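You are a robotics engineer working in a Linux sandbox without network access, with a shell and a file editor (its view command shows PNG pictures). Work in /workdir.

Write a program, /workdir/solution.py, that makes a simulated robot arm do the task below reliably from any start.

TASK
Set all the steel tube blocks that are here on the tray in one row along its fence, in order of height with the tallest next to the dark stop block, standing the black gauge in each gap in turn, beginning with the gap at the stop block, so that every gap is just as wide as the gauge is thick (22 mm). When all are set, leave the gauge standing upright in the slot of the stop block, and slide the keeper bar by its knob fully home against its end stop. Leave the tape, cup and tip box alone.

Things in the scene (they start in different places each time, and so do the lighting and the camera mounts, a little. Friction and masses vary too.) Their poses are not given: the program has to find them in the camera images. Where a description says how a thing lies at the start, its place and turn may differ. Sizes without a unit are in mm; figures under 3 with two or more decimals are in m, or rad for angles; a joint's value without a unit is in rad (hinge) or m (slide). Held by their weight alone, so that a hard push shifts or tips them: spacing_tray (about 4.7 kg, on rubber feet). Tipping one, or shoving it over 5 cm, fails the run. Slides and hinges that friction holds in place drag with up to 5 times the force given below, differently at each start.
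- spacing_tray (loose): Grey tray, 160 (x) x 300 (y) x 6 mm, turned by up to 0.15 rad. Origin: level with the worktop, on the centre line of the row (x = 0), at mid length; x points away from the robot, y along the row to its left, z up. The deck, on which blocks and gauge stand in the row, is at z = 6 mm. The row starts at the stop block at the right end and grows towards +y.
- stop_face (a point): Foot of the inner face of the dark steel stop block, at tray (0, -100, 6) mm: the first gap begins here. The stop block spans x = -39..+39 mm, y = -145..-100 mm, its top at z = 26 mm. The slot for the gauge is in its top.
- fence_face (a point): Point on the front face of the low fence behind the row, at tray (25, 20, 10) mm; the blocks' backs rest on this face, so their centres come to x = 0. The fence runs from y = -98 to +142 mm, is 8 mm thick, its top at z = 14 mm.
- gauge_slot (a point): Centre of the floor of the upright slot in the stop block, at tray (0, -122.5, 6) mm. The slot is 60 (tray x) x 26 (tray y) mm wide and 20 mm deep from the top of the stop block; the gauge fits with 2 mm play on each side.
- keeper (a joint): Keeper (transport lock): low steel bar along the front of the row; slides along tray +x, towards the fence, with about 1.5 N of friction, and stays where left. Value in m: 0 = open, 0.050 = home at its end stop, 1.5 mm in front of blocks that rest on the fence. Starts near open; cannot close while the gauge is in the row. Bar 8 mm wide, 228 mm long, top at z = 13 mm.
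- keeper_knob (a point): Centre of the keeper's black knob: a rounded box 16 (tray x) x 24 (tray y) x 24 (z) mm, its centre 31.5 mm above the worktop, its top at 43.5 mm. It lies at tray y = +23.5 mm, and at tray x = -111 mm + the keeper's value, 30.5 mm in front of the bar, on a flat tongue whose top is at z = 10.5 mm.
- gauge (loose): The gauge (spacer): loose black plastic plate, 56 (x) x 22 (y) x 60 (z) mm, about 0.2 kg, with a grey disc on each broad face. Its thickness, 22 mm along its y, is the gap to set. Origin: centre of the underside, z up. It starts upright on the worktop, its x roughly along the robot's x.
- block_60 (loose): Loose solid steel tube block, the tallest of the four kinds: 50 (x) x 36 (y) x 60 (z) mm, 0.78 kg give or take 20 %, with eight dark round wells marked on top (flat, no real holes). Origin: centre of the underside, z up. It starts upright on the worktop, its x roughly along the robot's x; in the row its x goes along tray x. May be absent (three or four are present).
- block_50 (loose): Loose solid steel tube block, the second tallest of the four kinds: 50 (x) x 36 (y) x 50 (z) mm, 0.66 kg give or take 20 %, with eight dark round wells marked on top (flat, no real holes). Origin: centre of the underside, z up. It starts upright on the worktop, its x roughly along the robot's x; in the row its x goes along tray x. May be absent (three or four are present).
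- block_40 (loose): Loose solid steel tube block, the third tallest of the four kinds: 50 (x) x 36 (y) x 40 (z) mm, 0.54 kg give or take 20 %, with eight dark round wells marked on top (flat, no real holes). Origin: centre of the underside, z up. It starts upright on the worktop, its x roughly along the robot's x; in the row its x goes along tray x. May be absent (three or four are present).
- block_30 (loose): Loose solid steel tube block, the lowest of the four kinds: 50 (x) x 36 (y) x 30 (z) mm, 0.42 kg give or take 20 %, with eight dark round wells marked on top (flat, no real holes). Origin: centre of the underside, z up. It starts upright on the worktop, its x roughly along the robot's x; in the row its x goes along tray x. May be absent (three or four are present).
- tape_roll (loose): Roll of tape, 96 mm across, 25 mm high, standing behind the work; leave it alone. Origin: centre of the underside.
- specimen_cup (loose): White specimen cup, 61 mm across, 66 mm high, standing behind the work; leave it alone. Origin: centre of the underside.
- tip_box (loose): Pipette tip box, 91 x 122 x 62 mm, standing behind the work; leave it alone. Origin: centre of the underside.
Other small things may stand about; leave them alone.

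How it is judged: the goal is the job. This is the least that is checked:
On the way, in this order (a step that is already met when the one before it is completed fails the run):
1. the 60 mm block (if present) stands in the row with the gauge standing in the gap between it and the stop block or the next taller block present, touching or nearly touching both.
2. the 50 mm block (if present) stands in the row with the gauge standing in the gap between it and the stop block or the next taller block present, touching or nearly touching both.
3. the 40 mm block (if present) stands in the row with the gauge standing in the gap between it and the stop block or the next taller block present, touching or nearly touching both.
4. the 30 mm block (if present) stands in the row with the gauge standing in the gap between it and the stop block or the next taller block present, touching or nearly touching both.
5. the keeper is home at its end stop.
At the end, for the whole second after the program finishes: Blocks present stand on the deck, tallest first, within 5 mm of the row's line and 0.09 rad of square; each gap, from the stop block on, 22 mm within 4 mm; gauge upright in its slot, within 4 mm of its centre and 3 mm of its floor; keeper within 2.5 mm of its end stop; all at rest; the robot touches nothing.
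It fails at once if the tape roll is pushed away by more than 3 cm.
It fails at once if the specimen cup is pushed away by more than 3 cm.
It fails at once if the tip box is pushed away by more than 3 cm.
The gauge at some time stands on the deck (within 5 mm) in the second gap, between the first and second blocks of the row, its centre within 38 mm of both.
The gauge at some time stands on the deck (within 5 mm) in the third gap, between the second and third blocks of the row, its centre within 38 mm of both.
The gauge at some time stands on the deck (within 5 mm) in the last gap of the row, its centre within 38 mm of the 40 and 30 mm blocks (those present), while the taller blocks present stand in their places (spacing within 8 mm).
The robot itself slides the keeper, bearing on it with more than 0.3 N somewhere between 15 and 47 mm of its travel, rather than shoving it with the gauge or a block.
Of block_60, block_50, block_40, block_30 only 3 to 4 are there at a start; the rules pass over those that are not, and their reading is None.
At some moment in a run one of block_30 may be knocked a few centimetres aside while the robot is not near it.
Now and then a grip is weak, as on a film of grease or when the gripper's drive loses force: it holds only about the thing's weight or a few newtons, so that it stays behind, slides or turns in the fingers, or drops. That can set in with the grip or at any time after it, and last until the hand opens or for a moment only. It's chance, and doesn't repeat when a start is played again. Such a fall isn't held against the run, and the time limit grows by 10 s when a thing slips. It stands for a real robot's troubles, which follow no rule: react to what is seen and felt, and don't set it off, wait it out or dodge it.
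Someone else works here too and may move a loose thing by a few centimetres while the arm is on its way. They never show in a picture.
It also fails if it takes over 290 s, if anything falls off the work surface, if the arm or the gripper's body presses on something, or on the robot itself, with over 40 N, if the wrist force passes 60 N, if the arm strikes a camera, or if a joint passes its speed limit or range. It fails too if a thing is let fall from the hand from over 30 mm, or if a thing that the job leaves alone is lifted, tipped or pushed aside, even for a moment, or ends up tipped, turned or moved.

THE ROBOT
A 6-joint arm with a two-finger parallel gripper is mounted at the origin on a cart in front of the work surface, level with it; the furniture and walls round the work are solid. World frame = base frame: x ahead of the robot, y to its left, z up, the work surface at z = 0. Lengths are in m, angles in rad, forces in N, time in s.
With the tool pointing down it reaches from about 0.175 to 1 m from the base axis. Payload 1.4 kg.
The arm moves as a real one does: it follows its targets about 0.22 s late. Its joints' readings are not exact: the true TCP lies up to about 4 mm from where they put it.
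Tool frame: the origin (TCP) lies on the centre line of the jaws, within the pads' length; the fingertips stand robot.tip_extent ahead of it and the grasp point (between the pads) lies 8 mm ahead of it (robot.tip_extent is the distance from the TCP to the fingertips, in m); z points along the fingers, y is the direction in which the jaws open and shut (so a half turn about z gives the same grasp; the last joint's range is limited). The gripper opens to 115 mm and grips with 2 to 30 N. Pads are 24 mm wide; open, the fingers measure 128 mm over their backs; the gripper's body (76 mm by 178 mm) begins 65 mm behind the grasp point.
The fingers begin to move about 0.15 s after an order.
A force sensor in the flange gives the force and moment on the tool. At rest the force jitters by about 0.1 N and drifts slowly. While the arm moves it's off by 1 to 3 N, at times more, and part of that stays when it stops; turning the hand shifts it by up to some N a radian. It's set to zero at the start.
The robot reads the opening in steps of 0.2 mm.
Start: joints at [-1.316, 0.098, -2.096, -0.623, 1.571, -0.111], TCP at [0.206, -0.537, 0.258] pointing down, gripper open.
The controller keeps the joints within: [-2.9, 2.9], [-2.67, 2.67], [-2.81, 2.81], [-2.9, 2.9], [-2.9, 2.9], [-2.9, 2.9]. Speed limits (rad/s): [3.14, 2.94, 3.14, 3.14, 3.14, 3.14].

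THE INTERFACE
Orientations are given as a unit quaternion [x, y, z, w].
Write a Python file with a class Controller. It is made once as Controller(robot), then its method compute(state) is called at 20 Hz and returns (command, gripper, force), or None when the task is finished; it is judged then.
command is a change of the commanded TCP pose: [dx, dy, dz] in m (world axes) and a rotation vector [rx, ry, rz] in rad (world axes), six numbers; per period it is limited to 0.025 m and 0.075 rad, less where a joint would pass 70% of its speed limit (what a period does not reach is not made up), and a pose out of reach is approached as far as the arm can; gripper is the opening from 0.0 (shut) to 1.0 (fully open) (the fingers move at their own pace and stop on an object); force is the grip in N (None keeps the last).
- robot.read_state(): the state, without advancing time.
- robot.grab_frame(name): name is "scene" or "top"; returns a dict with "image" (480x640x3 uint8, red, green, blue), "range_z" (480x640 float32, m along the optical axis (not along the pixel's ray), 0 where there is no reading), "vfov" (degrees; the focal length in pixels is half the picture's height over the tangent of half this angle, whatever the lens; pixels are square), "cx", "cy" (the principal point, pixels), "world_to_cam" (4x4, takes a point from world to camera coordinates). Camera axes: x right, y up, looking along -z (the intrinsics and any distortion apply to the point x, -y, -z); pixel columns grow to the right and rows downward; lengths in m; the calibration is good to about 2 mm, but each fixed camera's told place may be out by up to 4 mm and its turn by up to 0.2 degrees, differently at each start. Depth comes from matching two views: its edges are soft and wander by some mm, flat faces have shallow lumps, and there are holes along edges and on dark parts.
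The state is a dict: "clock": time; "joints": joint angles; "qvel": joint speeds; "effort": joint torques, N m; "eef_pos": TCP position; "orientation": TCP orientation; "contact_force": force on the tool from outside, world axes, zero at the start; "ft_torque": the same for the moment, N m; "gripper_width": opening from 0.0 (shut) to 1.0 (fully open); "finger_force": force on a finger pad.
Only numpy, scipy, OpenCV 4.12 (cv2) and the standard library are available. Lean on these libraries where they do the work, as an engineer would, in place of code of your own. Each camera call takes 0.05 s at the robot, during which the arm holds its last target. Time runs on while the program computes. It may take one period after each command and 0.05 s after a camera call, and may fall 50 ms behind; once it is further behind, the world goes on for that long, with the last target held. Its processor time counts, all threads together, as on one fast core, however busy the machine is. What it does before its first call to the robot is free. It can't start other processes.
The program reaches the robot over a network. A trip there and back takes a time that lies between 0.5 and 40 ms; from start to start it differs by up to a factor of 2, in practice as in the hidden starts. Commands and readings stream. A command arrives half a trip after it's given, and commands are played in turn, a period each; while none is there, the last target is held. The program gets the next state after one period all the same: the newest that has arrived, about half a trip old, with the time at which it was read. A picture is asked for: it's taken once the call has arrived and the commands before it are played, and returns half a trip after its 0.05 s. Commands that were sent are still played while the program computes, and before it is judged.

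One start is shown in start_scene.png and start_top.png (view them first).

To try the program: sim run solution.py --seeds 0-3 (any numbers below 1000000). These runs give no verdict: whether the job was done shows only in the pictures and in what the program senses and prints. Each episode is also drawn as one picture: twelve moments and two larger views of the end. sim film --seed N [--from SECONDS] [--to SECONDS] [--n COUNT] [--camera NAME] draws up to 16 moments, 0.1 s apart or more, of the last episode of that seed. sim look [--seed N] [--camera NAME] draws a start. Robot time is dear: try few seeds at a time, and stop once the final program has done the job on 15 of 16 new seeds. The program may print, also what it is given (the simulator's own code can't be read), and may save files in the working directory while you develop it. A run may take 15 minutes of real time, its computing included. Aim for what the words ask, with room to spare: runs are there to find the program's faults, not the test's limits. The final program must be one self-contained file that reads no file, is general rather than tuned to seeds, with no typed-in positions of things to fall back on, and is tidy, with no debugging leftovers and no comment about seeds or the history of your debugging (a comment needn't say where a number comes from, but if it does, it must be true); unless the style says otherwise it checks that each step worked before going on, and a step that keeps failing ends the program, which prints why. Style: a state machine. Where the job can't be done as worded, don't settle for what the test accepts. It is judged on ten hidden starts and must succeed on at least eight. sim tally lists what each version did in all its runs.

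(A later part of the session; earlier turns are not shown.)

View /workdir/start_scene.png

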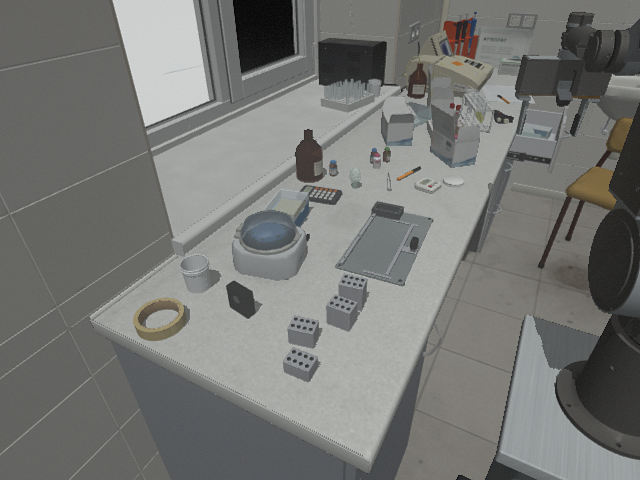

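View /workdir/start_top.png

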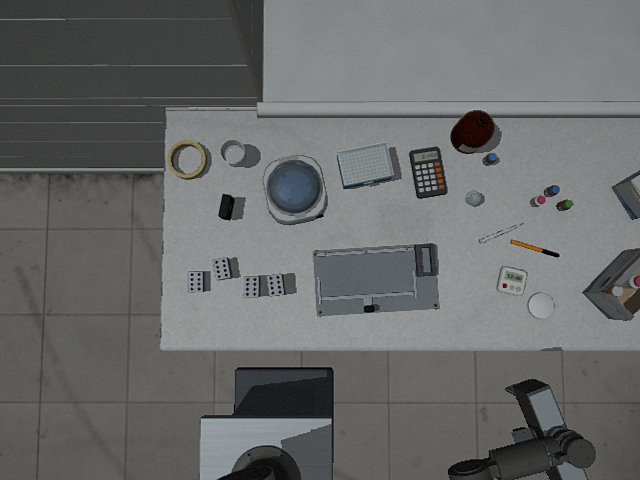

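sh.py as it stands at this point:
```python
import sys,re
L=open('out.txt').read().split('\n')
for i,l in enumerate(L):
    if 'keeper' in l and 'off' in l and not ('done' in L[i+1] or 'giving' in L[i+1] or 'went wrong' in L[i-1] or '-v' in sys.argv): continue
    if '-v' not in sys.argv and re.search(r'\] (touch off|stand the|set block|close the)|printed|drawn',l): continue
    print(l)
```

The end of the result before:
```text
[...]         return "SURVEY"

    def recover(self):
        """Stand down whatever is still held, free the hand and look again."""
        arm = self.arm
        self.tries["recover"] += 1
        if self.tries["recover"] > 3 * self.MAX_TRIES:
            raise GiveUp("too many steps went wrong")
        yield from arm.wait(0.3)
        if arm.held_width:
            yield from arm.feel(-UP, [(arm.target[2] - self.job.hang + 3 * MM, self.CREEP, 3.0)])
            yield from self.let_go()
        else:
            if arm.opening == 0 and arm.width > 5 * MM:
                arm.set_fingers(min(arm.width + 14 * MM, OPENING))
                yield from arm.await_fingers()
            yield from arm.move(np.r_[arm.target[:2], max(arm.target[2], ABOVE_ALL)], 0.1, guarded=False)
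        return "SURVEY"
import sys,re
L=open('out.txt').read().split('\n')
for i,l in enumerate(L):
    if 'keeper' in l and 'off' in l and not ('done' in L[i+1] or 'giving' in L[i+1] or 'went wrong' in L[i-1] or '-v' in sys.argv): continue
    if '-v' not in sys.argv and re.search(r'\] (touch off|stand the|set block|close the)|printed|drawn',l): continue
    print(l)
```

```bash
cd /workdir && md5sum solution.py && sim run solution.py --seeds 200-207 > out.txt; cp out.txt out200.txt; python3 sh.py
```

```text
6acaf722d6a3abb8fa940d86fa12e75c  solution.py
seed 200: ran (174.39 s, 1.55 s of it while the program computed)
  peaks (forces smoothed over 0.04 s; joint_speed as a share of its limit): {'wrist_N': 28.15, 'joint_speed': 0.45}
    [173.1 s] gaps [21.5 22.  21.8 22.7] mm, keeper seen at 49.4 mm
    [173.1 s] done
seed 201: ran (184.58 s, 1.91 s of it while the program computed)
  peaks (forces smoothed over 0.04 s; joint_speed as a share of its limit): {'wrist_N': 22.41, 'joint_speed': 0.46}; upsets: ['block_30 knocked at 43.7 s']
    [ 88.6 s] CARRY went wrong: the grip does not hold it
    [183.3 s] gaps [21.7 22.2 22.1 22.6] mm, keeper seen at 47.4 mm
    [183.3 s] done
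seed 202: ran (184.07 s, 1.72 s of it while the program computed)
  peaks (forces smoothed over 0.04 s; joint_speed as a share of its limit): {'wrist_N': 27.75, 'joint_speed': 0.46}; upsets: ['block_30 knocked at 21.9 s']
    [151.6 s] CARRY went wrong: the grip does not hold it
    [182.8 s] gaps [22.4 21.9 21.7 23.1] mm, keeper seen at 48.8 mm
    [182.8 s] done
seed 203: ran (150.93 s, 1.32 s of it while the program computed)
  peaks (forces smoothed over 0.04 s; joint_speed as a share of its limit): {'wrist_N': 27.88, 'joint_speed': 0.41}; upsets: ['block_60 was moved 23 mm at 34.4 s']
    [ 35.1 s] PICK went wrong: block_60 has been moved
    [149.6 s] gaps [21.5 22.5 22.8] mm, keeper seen at 50.4 mm
    [149.6 s] done
seed 204: ran (163.03 s, 1.52 s of it while the program computed)
  peaks (forces smoothed over 0.04 s; joint_speed as a share of its limit): {'wrist_N': 27.53, 'joint_speed': 0.46}; upsets: ['block_30 knocked at 56.6 s']
    [ 55.6 s] CARRY went wrong: the grip does not hold it
    [ 66.4 s] CARRY went wrong: the grip does not hold it
    [161.7 s] gaps [21.5 21.7 22.9] mm, keeper seen at 50.0 mm
    [161.7 s] done
seed 205: ran (177.68 s, 1.6 s of it while the program computed)
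  peaks (forces smoothed over 0.04 s; joint_speed as a share of its limit): {'wrist_N': 23.07, 'joint_speed': 0.44}; upsets: ['block_60 was moved 21 mm at 13.8 s', 'block_30 knocked at 50.0 s']
    [176.4 s] gaps [21.6 22.  21.6 22.7] mm, keeper seen at 50.2 mm
    [176.4 s] done
seed 206: ran (152.07 s, 1.38 s of it while the program computed)
  peaks (forces smoothed over 0.04 s; joint_speed as a share of its limit): {'wrist_N': 27.42, 'joint_speed': 0.43}; upsets: ['block_60 was moved 22 mm at 13.1 s', 'block_30 knocked at 58.4 s']
    [ 87.8 s] CARRY went wrong: the grip does not hold it
    [150.8 s] gaps [21.6 22.  23.1] mm, keeper seen at 49.0 mm
    [150.8 s] done
seed 207: ran (149.47 s, 1.48 s of it while the program computed)
  peaks (forces smoothed over 0.04 s; joint_speed as a share of its limit): {'wrist_N': 21.67, 'joint_speed': 0.49}; upsets: ['block_30 knocked at 8.5 s', 'block_60 was moved 16 mm at 12.4 s']
    [ 11.4 s] move block_30 in from the edge
    [ 13.9 s] PICK went wrong: block_30 has been moved
    [148.2 s] gaps [22.2 22.4 22.4] mm, keeper seen at 48.8 mm
    [148.2 s] done
8 run
```

```bash
cd /workdir && sim run solution.py --seeds 208-215 > out.txt; cp out.txt out208.txt; python3 sh.py; ls -t pics | head -20
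```

```text
seed 208: ran (154.23 s, 1.74 s of it while the program computed)
  peaks (forces smoothed over 0.04 s; joint_speed as a share of its limit): {'wrist_N': 22.11, 'joint_speed': 0.47}; upsets: ['block_30 knocked at 45.1 s']
    [ 11.5 s] move block_30 in from the edge
    [152.9 s] gaps [21.5 21.7 22.9] mm, keeper seen at 49.2 mm
    [152.9 s] done
seed 209: ran (175.7 s, 1.59 s of it while the program computed)
  peaks (forces smoothed over 0.04 s; joint_speed as a share of its limit): {'wrist_N': 28.55, 'joint_speed': 0.44}
    [174.4 s] gaps [21.9 21.8 21.7 22.7] mm, keeper seen at 48.4 mm
    [174.4 s] done
seed 210: ran (198.02 s, 1.95 s of it while the program computed)
  peaks (forces smoothed over 0.04 s; joint_speed as a share of its limit): {'wrist_N': 28.68, 'joint_speed': 0.48}; upsets: ['block_60 was moved 23 mm at 12.5 s', 'block_30 knocked at 21.1 s']
    [ 33.0 s] move block_30 in from the edge
    [ 66.7 s] CARRY went wrong: the grip does not hold it
    [196.7 s] gaps [22.6 22.1 22.3 22.8] mm, keeper seen at 49.6 mm
    [196.7 s] done
seed 211: ran (156.86 s, 1.5 s of it while the program computed)
  peaks (forces smoothed over 0.04 s; joint_speed as a share of its limit): {'wrist_N': 21.67, 'joint_speed': 0.45}; upsets: ['block_60 was moved 22 mm at 33.2 s']
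    [ 34.0 s] PICK went wrong: block_60 has been moved
    [109.2 s] CARRY went wrong: the grip does not hold it
    [155.5 s] gaps [21.8 22.1 22.8] mm, keeper seen at 49.2 mm
    [155.5 s] done
seed 212: ran (141.9 s, 1.25 s of it while the program computed)
  peaks (forces smoothed over 0.04 s; joint_speed as a share of its limit): {'wrist_N': 22.34, 'joint_speed': 0.44}
    [140.6 s] gaps [22.5 21.7 22.7] mm, keeper seen at 49.6 mm
    [140.6 s] done
seed 213: ran (177.14 s, 1.53 s of it while the program computed)
  peaks (forces smoothed over 0.04 s; joint_speed as a share of its limit): {'wrist_N': 28.75, 'joint_speed': 0.49}
    [175.8 s] gaps [22.2 21.8 22.2 22.7] mm, keeper seen at 48.8 mm
    [175.8 s] done
seed 214: ran (164.24 s, 1.57 s of it while the program computed)
  peaks (forces smoothed over 0.04 s; joint_speed as a share of its limit): {'wrist_N': 28.73, 'joint_speed': 0.48}; upsets: ['block_60 was moved 24 mm at 12.6 s', 'block_30 knocked at 23.3 s']
    [ 11.6 s] move block_30 in from the edge
    [ 24.7 s] move block_30 in from the edge
    [162.9 s] gaps [22.3 22.  22.8] mm, keeper seen at 50.0 mm
    [162.9 s] done
seed 215: ran (198.22 s, 1.86 s of it while the program computed)
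  peaks (forces smoothed over 0.04 s; joint_speed as a share of its limit): {'wrist_N': 21.54, 'joint_speed': 0.46}; upsets: ['block_60 was moved 25 mm at 12.8 s', 'block_30 knocked at 42.6 s']
    [ 11.7 s] move block_30 in from the edge
    [151.5 s] CARRY went wrong: it slipped out of the fingers
    [196.9 s] gaps [21.7 22.2 22.1 22.9] mm, keeper seen at 49.0 mm
    [196.9 s] done
8 run

film_85_215.png
film_85_214.png
film_85_213.png
film_85_212.png
film_85_211.png
film_85_210.png
film_85_209.png
film_85_208.png
film_77_207.png
film_77_206.png
film_77_205.png
film_77_204.png
film_77_203.png
film_77_202.png
film_77_201.png
film_77_200.png
film_69_104.png
film_69_32.png
film_69_31.png
film_69_30.png
```

View /workdir/pics/film_85_215.png

```bash
cd /workdir && sim tally; python3 -c "
import cv2;print(cv2.imread('pics/film_85_215.png').shape)"; grep -n -A22 'seed 215' out208.txt | head -40; grep -A22 'seed 214' out208.txt | head -20
```

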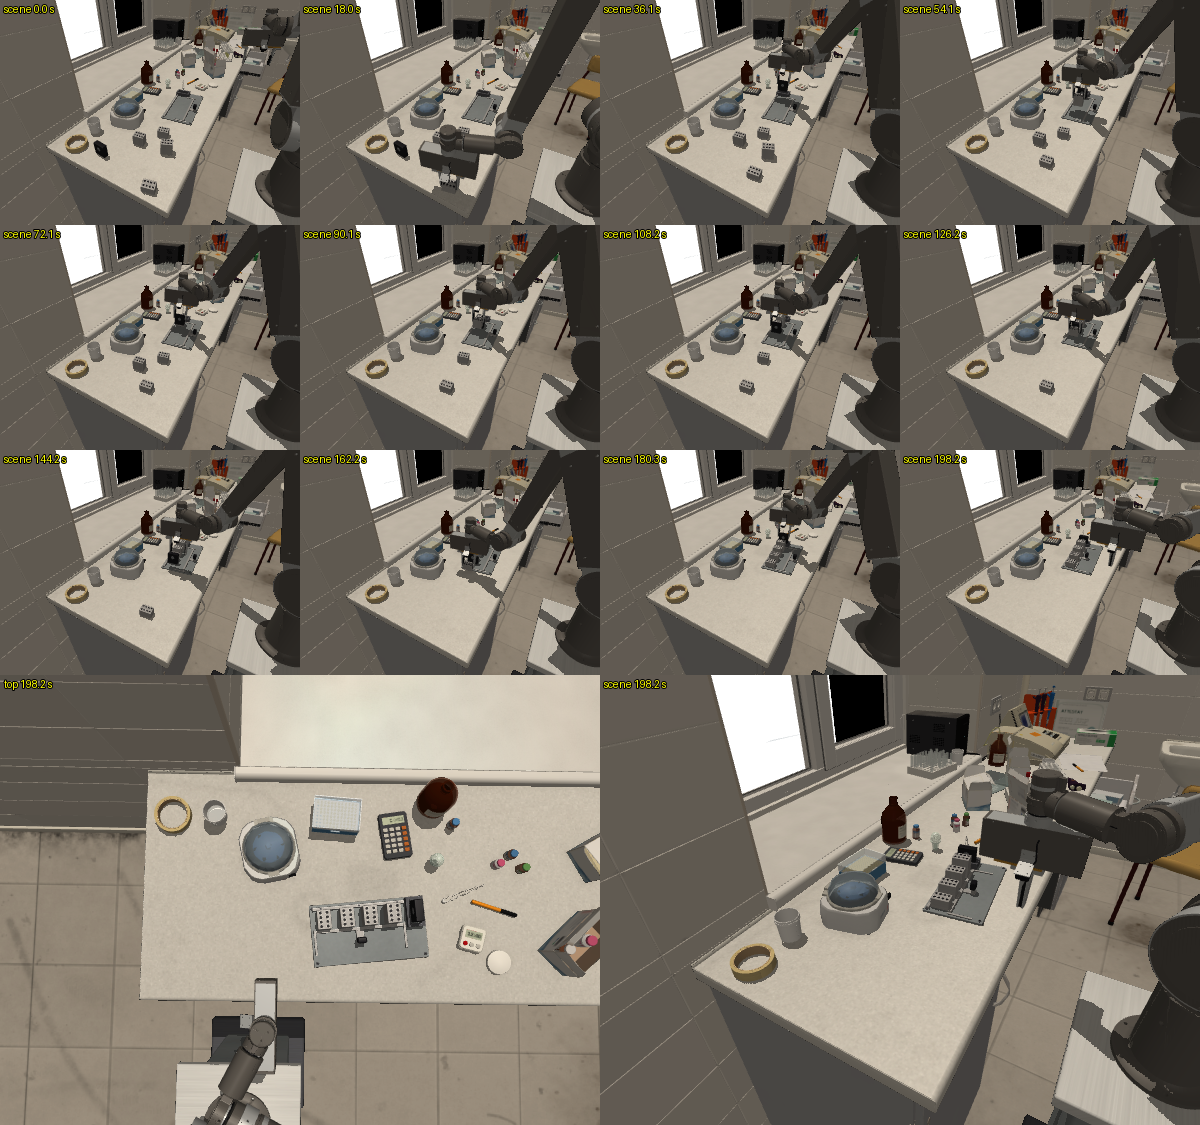

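```text
versions 1-2: 9 runs
version 3, grab.py: 12 runs, on seeds 8-19; peak wrist force 0 N, highest fall 0 mm, largest shift of a thing to be left alone 0 mm
version 4, dev.py: 1 runs, on seeds 0; peak wrist force 32 N, highest fall 0 mm, largest shift of a thing to be left alone 0 mm
version 5, dev.py: 3 runs, on seeds 0-2; peak wrist force 28 N, highest fall 0 mm, largest shift of a thing to be left alone 0 mm
version 6, dev.py: 8 runs, on seeds 3-10; peak wrist force 29 N, highest fall 687 mm, largest shift of a thing to be left alone 0 mm
version 7, dev.py: 8 runs, on seeds 4,10-16; peak wrist force 29 N, highest fall 0 mm, largest shift of a thing to be left alone 0 mm
version 8, devdrop.py: 6 runs, on seeds 20-25; peak wrist force 65 N, highest fall 48 mm, largest shift of a thing to be left alone 0 mm
version 9, devdrop.py: 6 runs, on seeds 20-25; peak wrist force 38 N, highest fall 48 mm, largest shift of a thing to be left alone 0 mm
version 10, devredo.py: 2 runs, on seeds 26-27; peak wrist force 29 N, highest fall 0 mm, largest shift of a thing to be left alone 0 mm
version 11, solution.py: 8 runs, on seeds 100-107; peak wrist force 29 N, highest fall 0 mm, largest shift of a thing to be left alone 0 mm
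version 12, dev.py: 2 runs, on seeds 102,104; peak wrist force 29 N, highest fall 0 mm, largest shift of a thing to be left alone 0 mm
version 13, devdrop.py: 4 runs, on seeds 30-32,104; peak wrist force 52 N, highest fall 28 mm, largest shift of a thing to be left alone 0 mm
version 14, solution.py as it stands: 16 runs, on seeds 200-215; peak wrist force 29 N, highest fall 0 mm, largest shift of a thing to be left alone 0 mm
(1125, 1200, 3)
115:seed 215: ran (198.22 s, 1.86 s of it while the program computed)
116-  peaks (forces smoothed over 0.04 s; joint_speed as a share of its limit): {'wrist_N': 21.54, 'joint_speed': 0.46}; upsets: ['block_60 was moved 25 mm at 12.8 s', 'block_30 knocked at 42.6 s']
117-  printed:
118-    [  0.9 s] touch off on the tray
119-    [ 11.7 s] move block_30 in from the edge
120-    [ 24.5 s] stand the gauge in the gap for block_60
121-    [ 46.0 s] set block_60 against the gauge
122-    [ 63.8 s] stand the gauge in the gap for block_50
123-    [ 80.2 s] set block_50 against the gauge
124-    [ 98.4 s] stand the gauge in the gap for block_40
125-    [114.5 s] set block_40 against the gauge
126-    [130.1 s] stand the gauge in the gap for block_30
127-    [145.8 s] set block_30 against the gauge
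128-    [151.5 s] CARRY went wrong: it slipped out of the fingers
129-    [154.4 s] set block_30 against the gauge
130-    [170.6 s] stand the gauge in its slot
131-    [185.9 s] close the keeper
132-    [196.9 s] gaps [21.7 22.2 22.1 22.9] mm, keeper seen at 49.0 mm
133-    [196.9 s] done
134-seed 208 drawn, picture: /workdir/pics/film_85_208.png
135-seed 209 drawn, picture: /workdir/pics/film_85_209.png
136-seed 210 drawn, picture: /workdir/pics/film_85_210.png
137-seed 211 drawn, picture: /workdir/pics/film_85_211.png
--
141:seed 215 drawn, picture: /workdir/pics/film_85_215.png
142-8 run
seed 214: ran (164.24 s, 1.57 s of it while the program computed)
  peaks (forces smoothed over 0.04 s; joint_speed as a share of its limit): {'wrist_N': 28.73, 'joint_speed': 0.48}; upsets: ['block_60 was moved 24 mm at 12.6 s', 'block_30 knocked at 23.3 s']
  printed:
    [  0.9 s] touch off on the tray
    [ 11.6 s] move block_30 in from the edge
    [ 24.7 s] move block_30 in from the edge
    [ 37.0 s] stand the gauge in the gap for block_60
    [ 57.0 s] set block_60 against the gauge
    [ 72.5 s] stand the gauge in the gap for block_50
    [ 88.4 s] set block_50 against the gauge
    [104.8 s] stand the gauge in the gap for block_30
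    [120.3 s] set block_30 against the gauge
    [137.6 s] stand the gauge in its slot
    [152.1 s] close the keeper
    [162.9 s] gaps [22.3 22.  22.8] mm, keeper seen at 50.0 mm
    [162.9 s] done
seed 215: ran (198.22 s, 1.86 s of it while the program computed)
  peaks (forces smoothed over 0.04 s; joint_speed as a share of its limit): {'wrist_N': 21.54, 'joint_speed': 0.46}; upsets: ['block_60 was moved 25 mm at 12.8 s', 'block_30 knocked at 42.6 s']
  printed:
    [  0.9 s] touch off on the tray
```

```bash
cd /workdir && python3 -c "
import cv2,numpy as np,glob
for name,(x0,y0,w,h) in {'top':(230,850,260,150),'scene':(870,810,200,150)}.items():
    T=[]
    for s in range(200,216):
        im=cv2.imread(glob.glob(f'pics/film_*_{s}.png')[0])[y0:y0+h,x0:x0+w]
        im=cv2.resize(im,None,fx=1.8,fy=1.8,interpolation=cv2.INTER_CUBIC)
        cv2.putText(im,str(s),(5,20),0,0.7,(0,0,255),2);T.append(im)
    cv2.imwrite(f'end_{name}.png',np.vstack([np.hstack(T[i:i+4]) for i in range(0,16,4)]))
"; grep -n -i -E 'seed|debug|todo|open\(' solution.py; md5sum solution.py; cat out200.txt out208.txt | grep -c 'does not hold'; cat out200.txt out208.txt | grep -c 'block_30 knocked'; cat out200.txt out208.txt | grep -c 'was moved'
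```

View /workdir/end_top.png

View /workdir/end_scene.png

```text
6acaf722d6a3abb8fa940d86fa12e75c  solution.py
7
10
8
```

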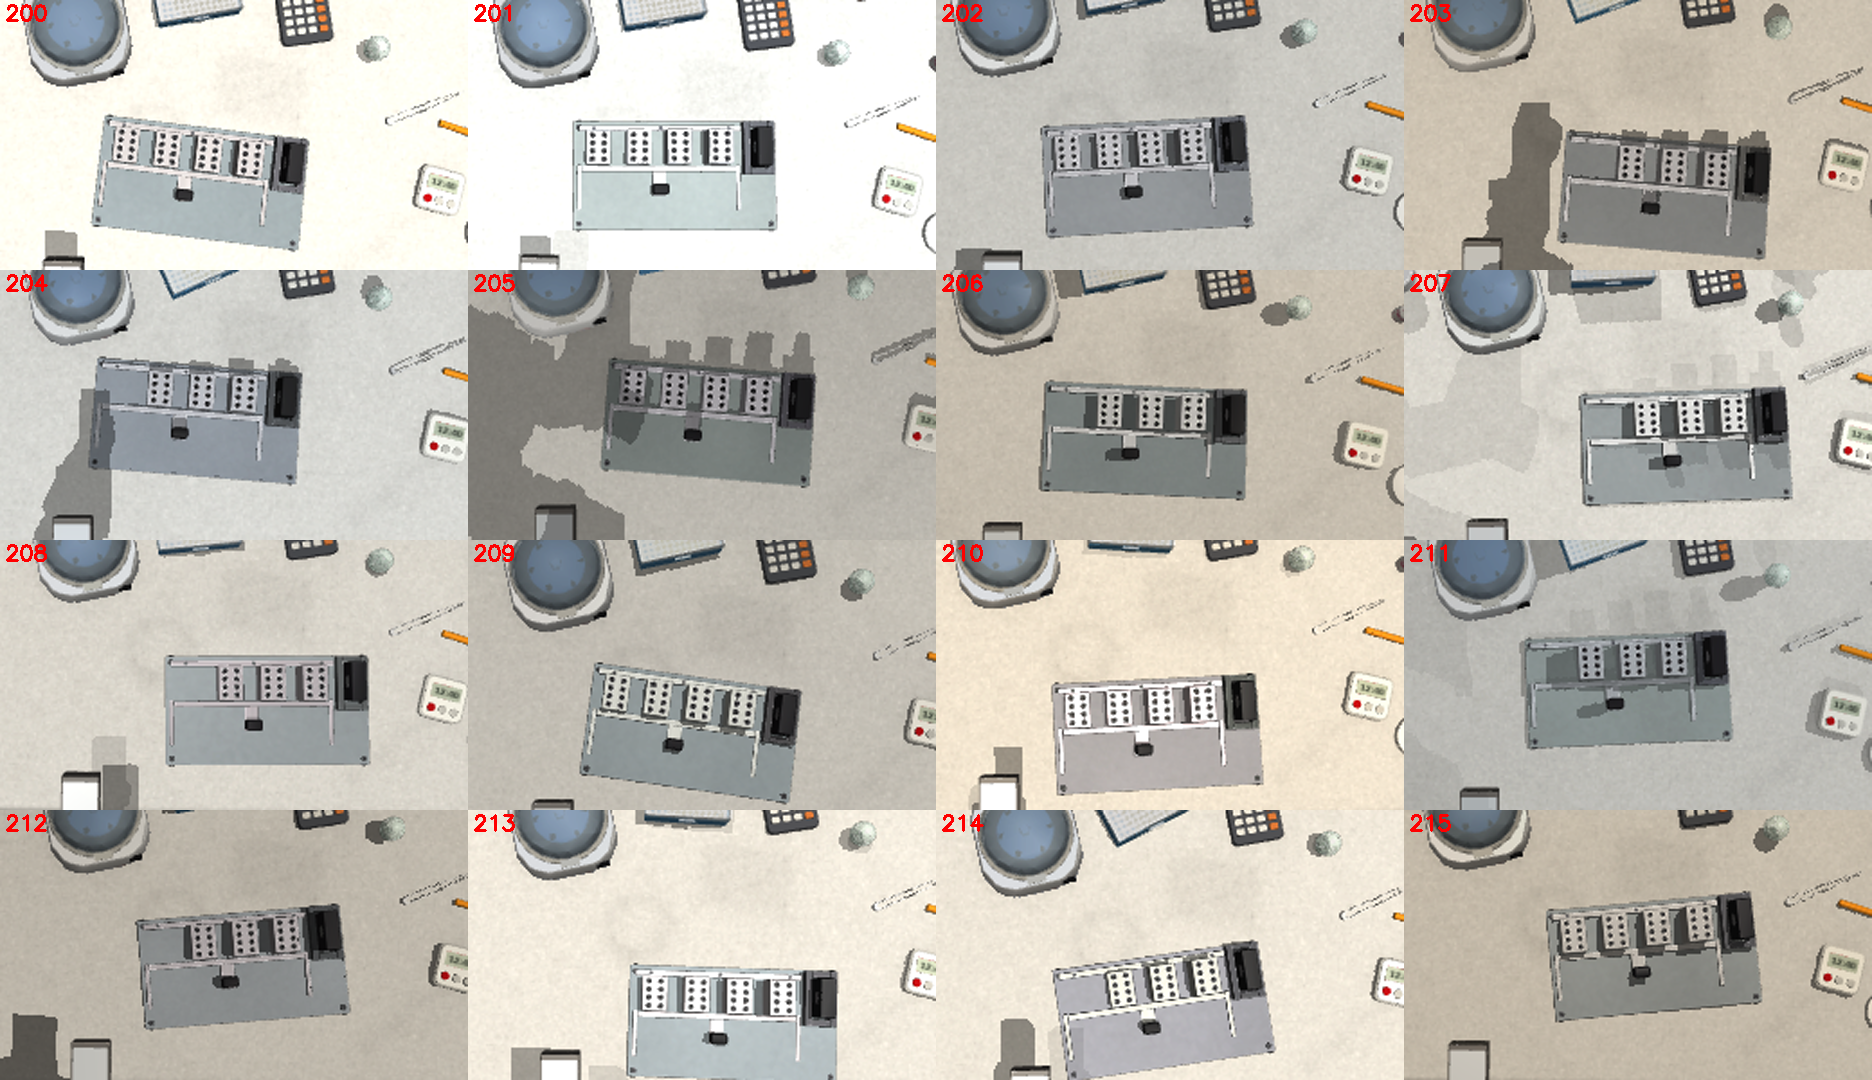

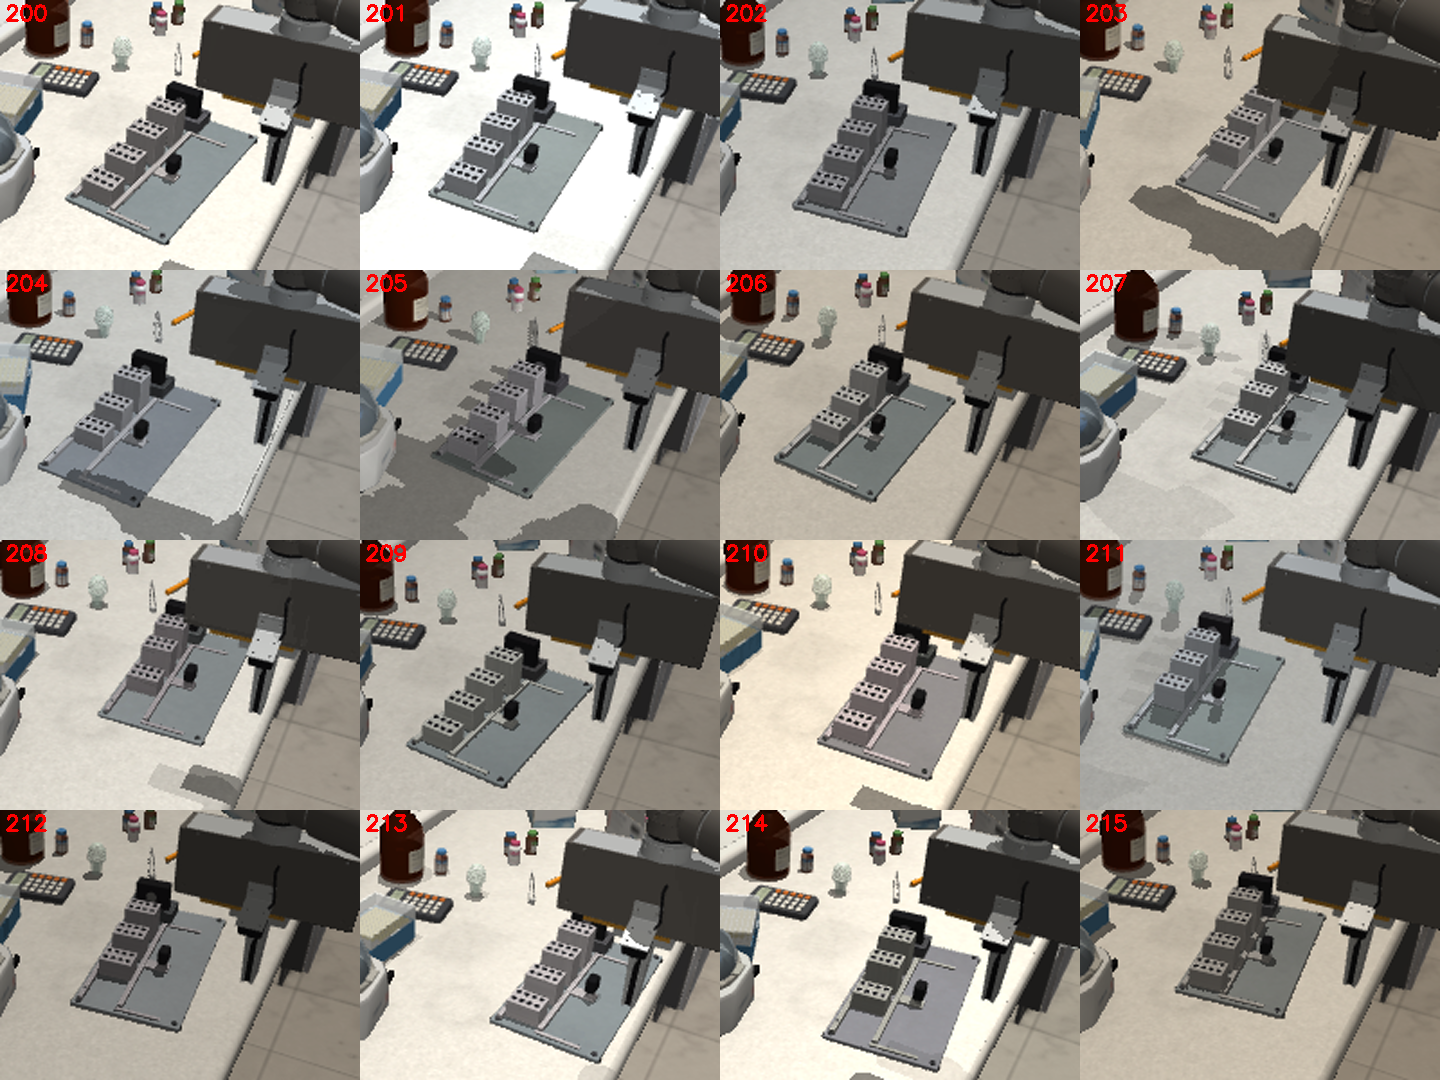

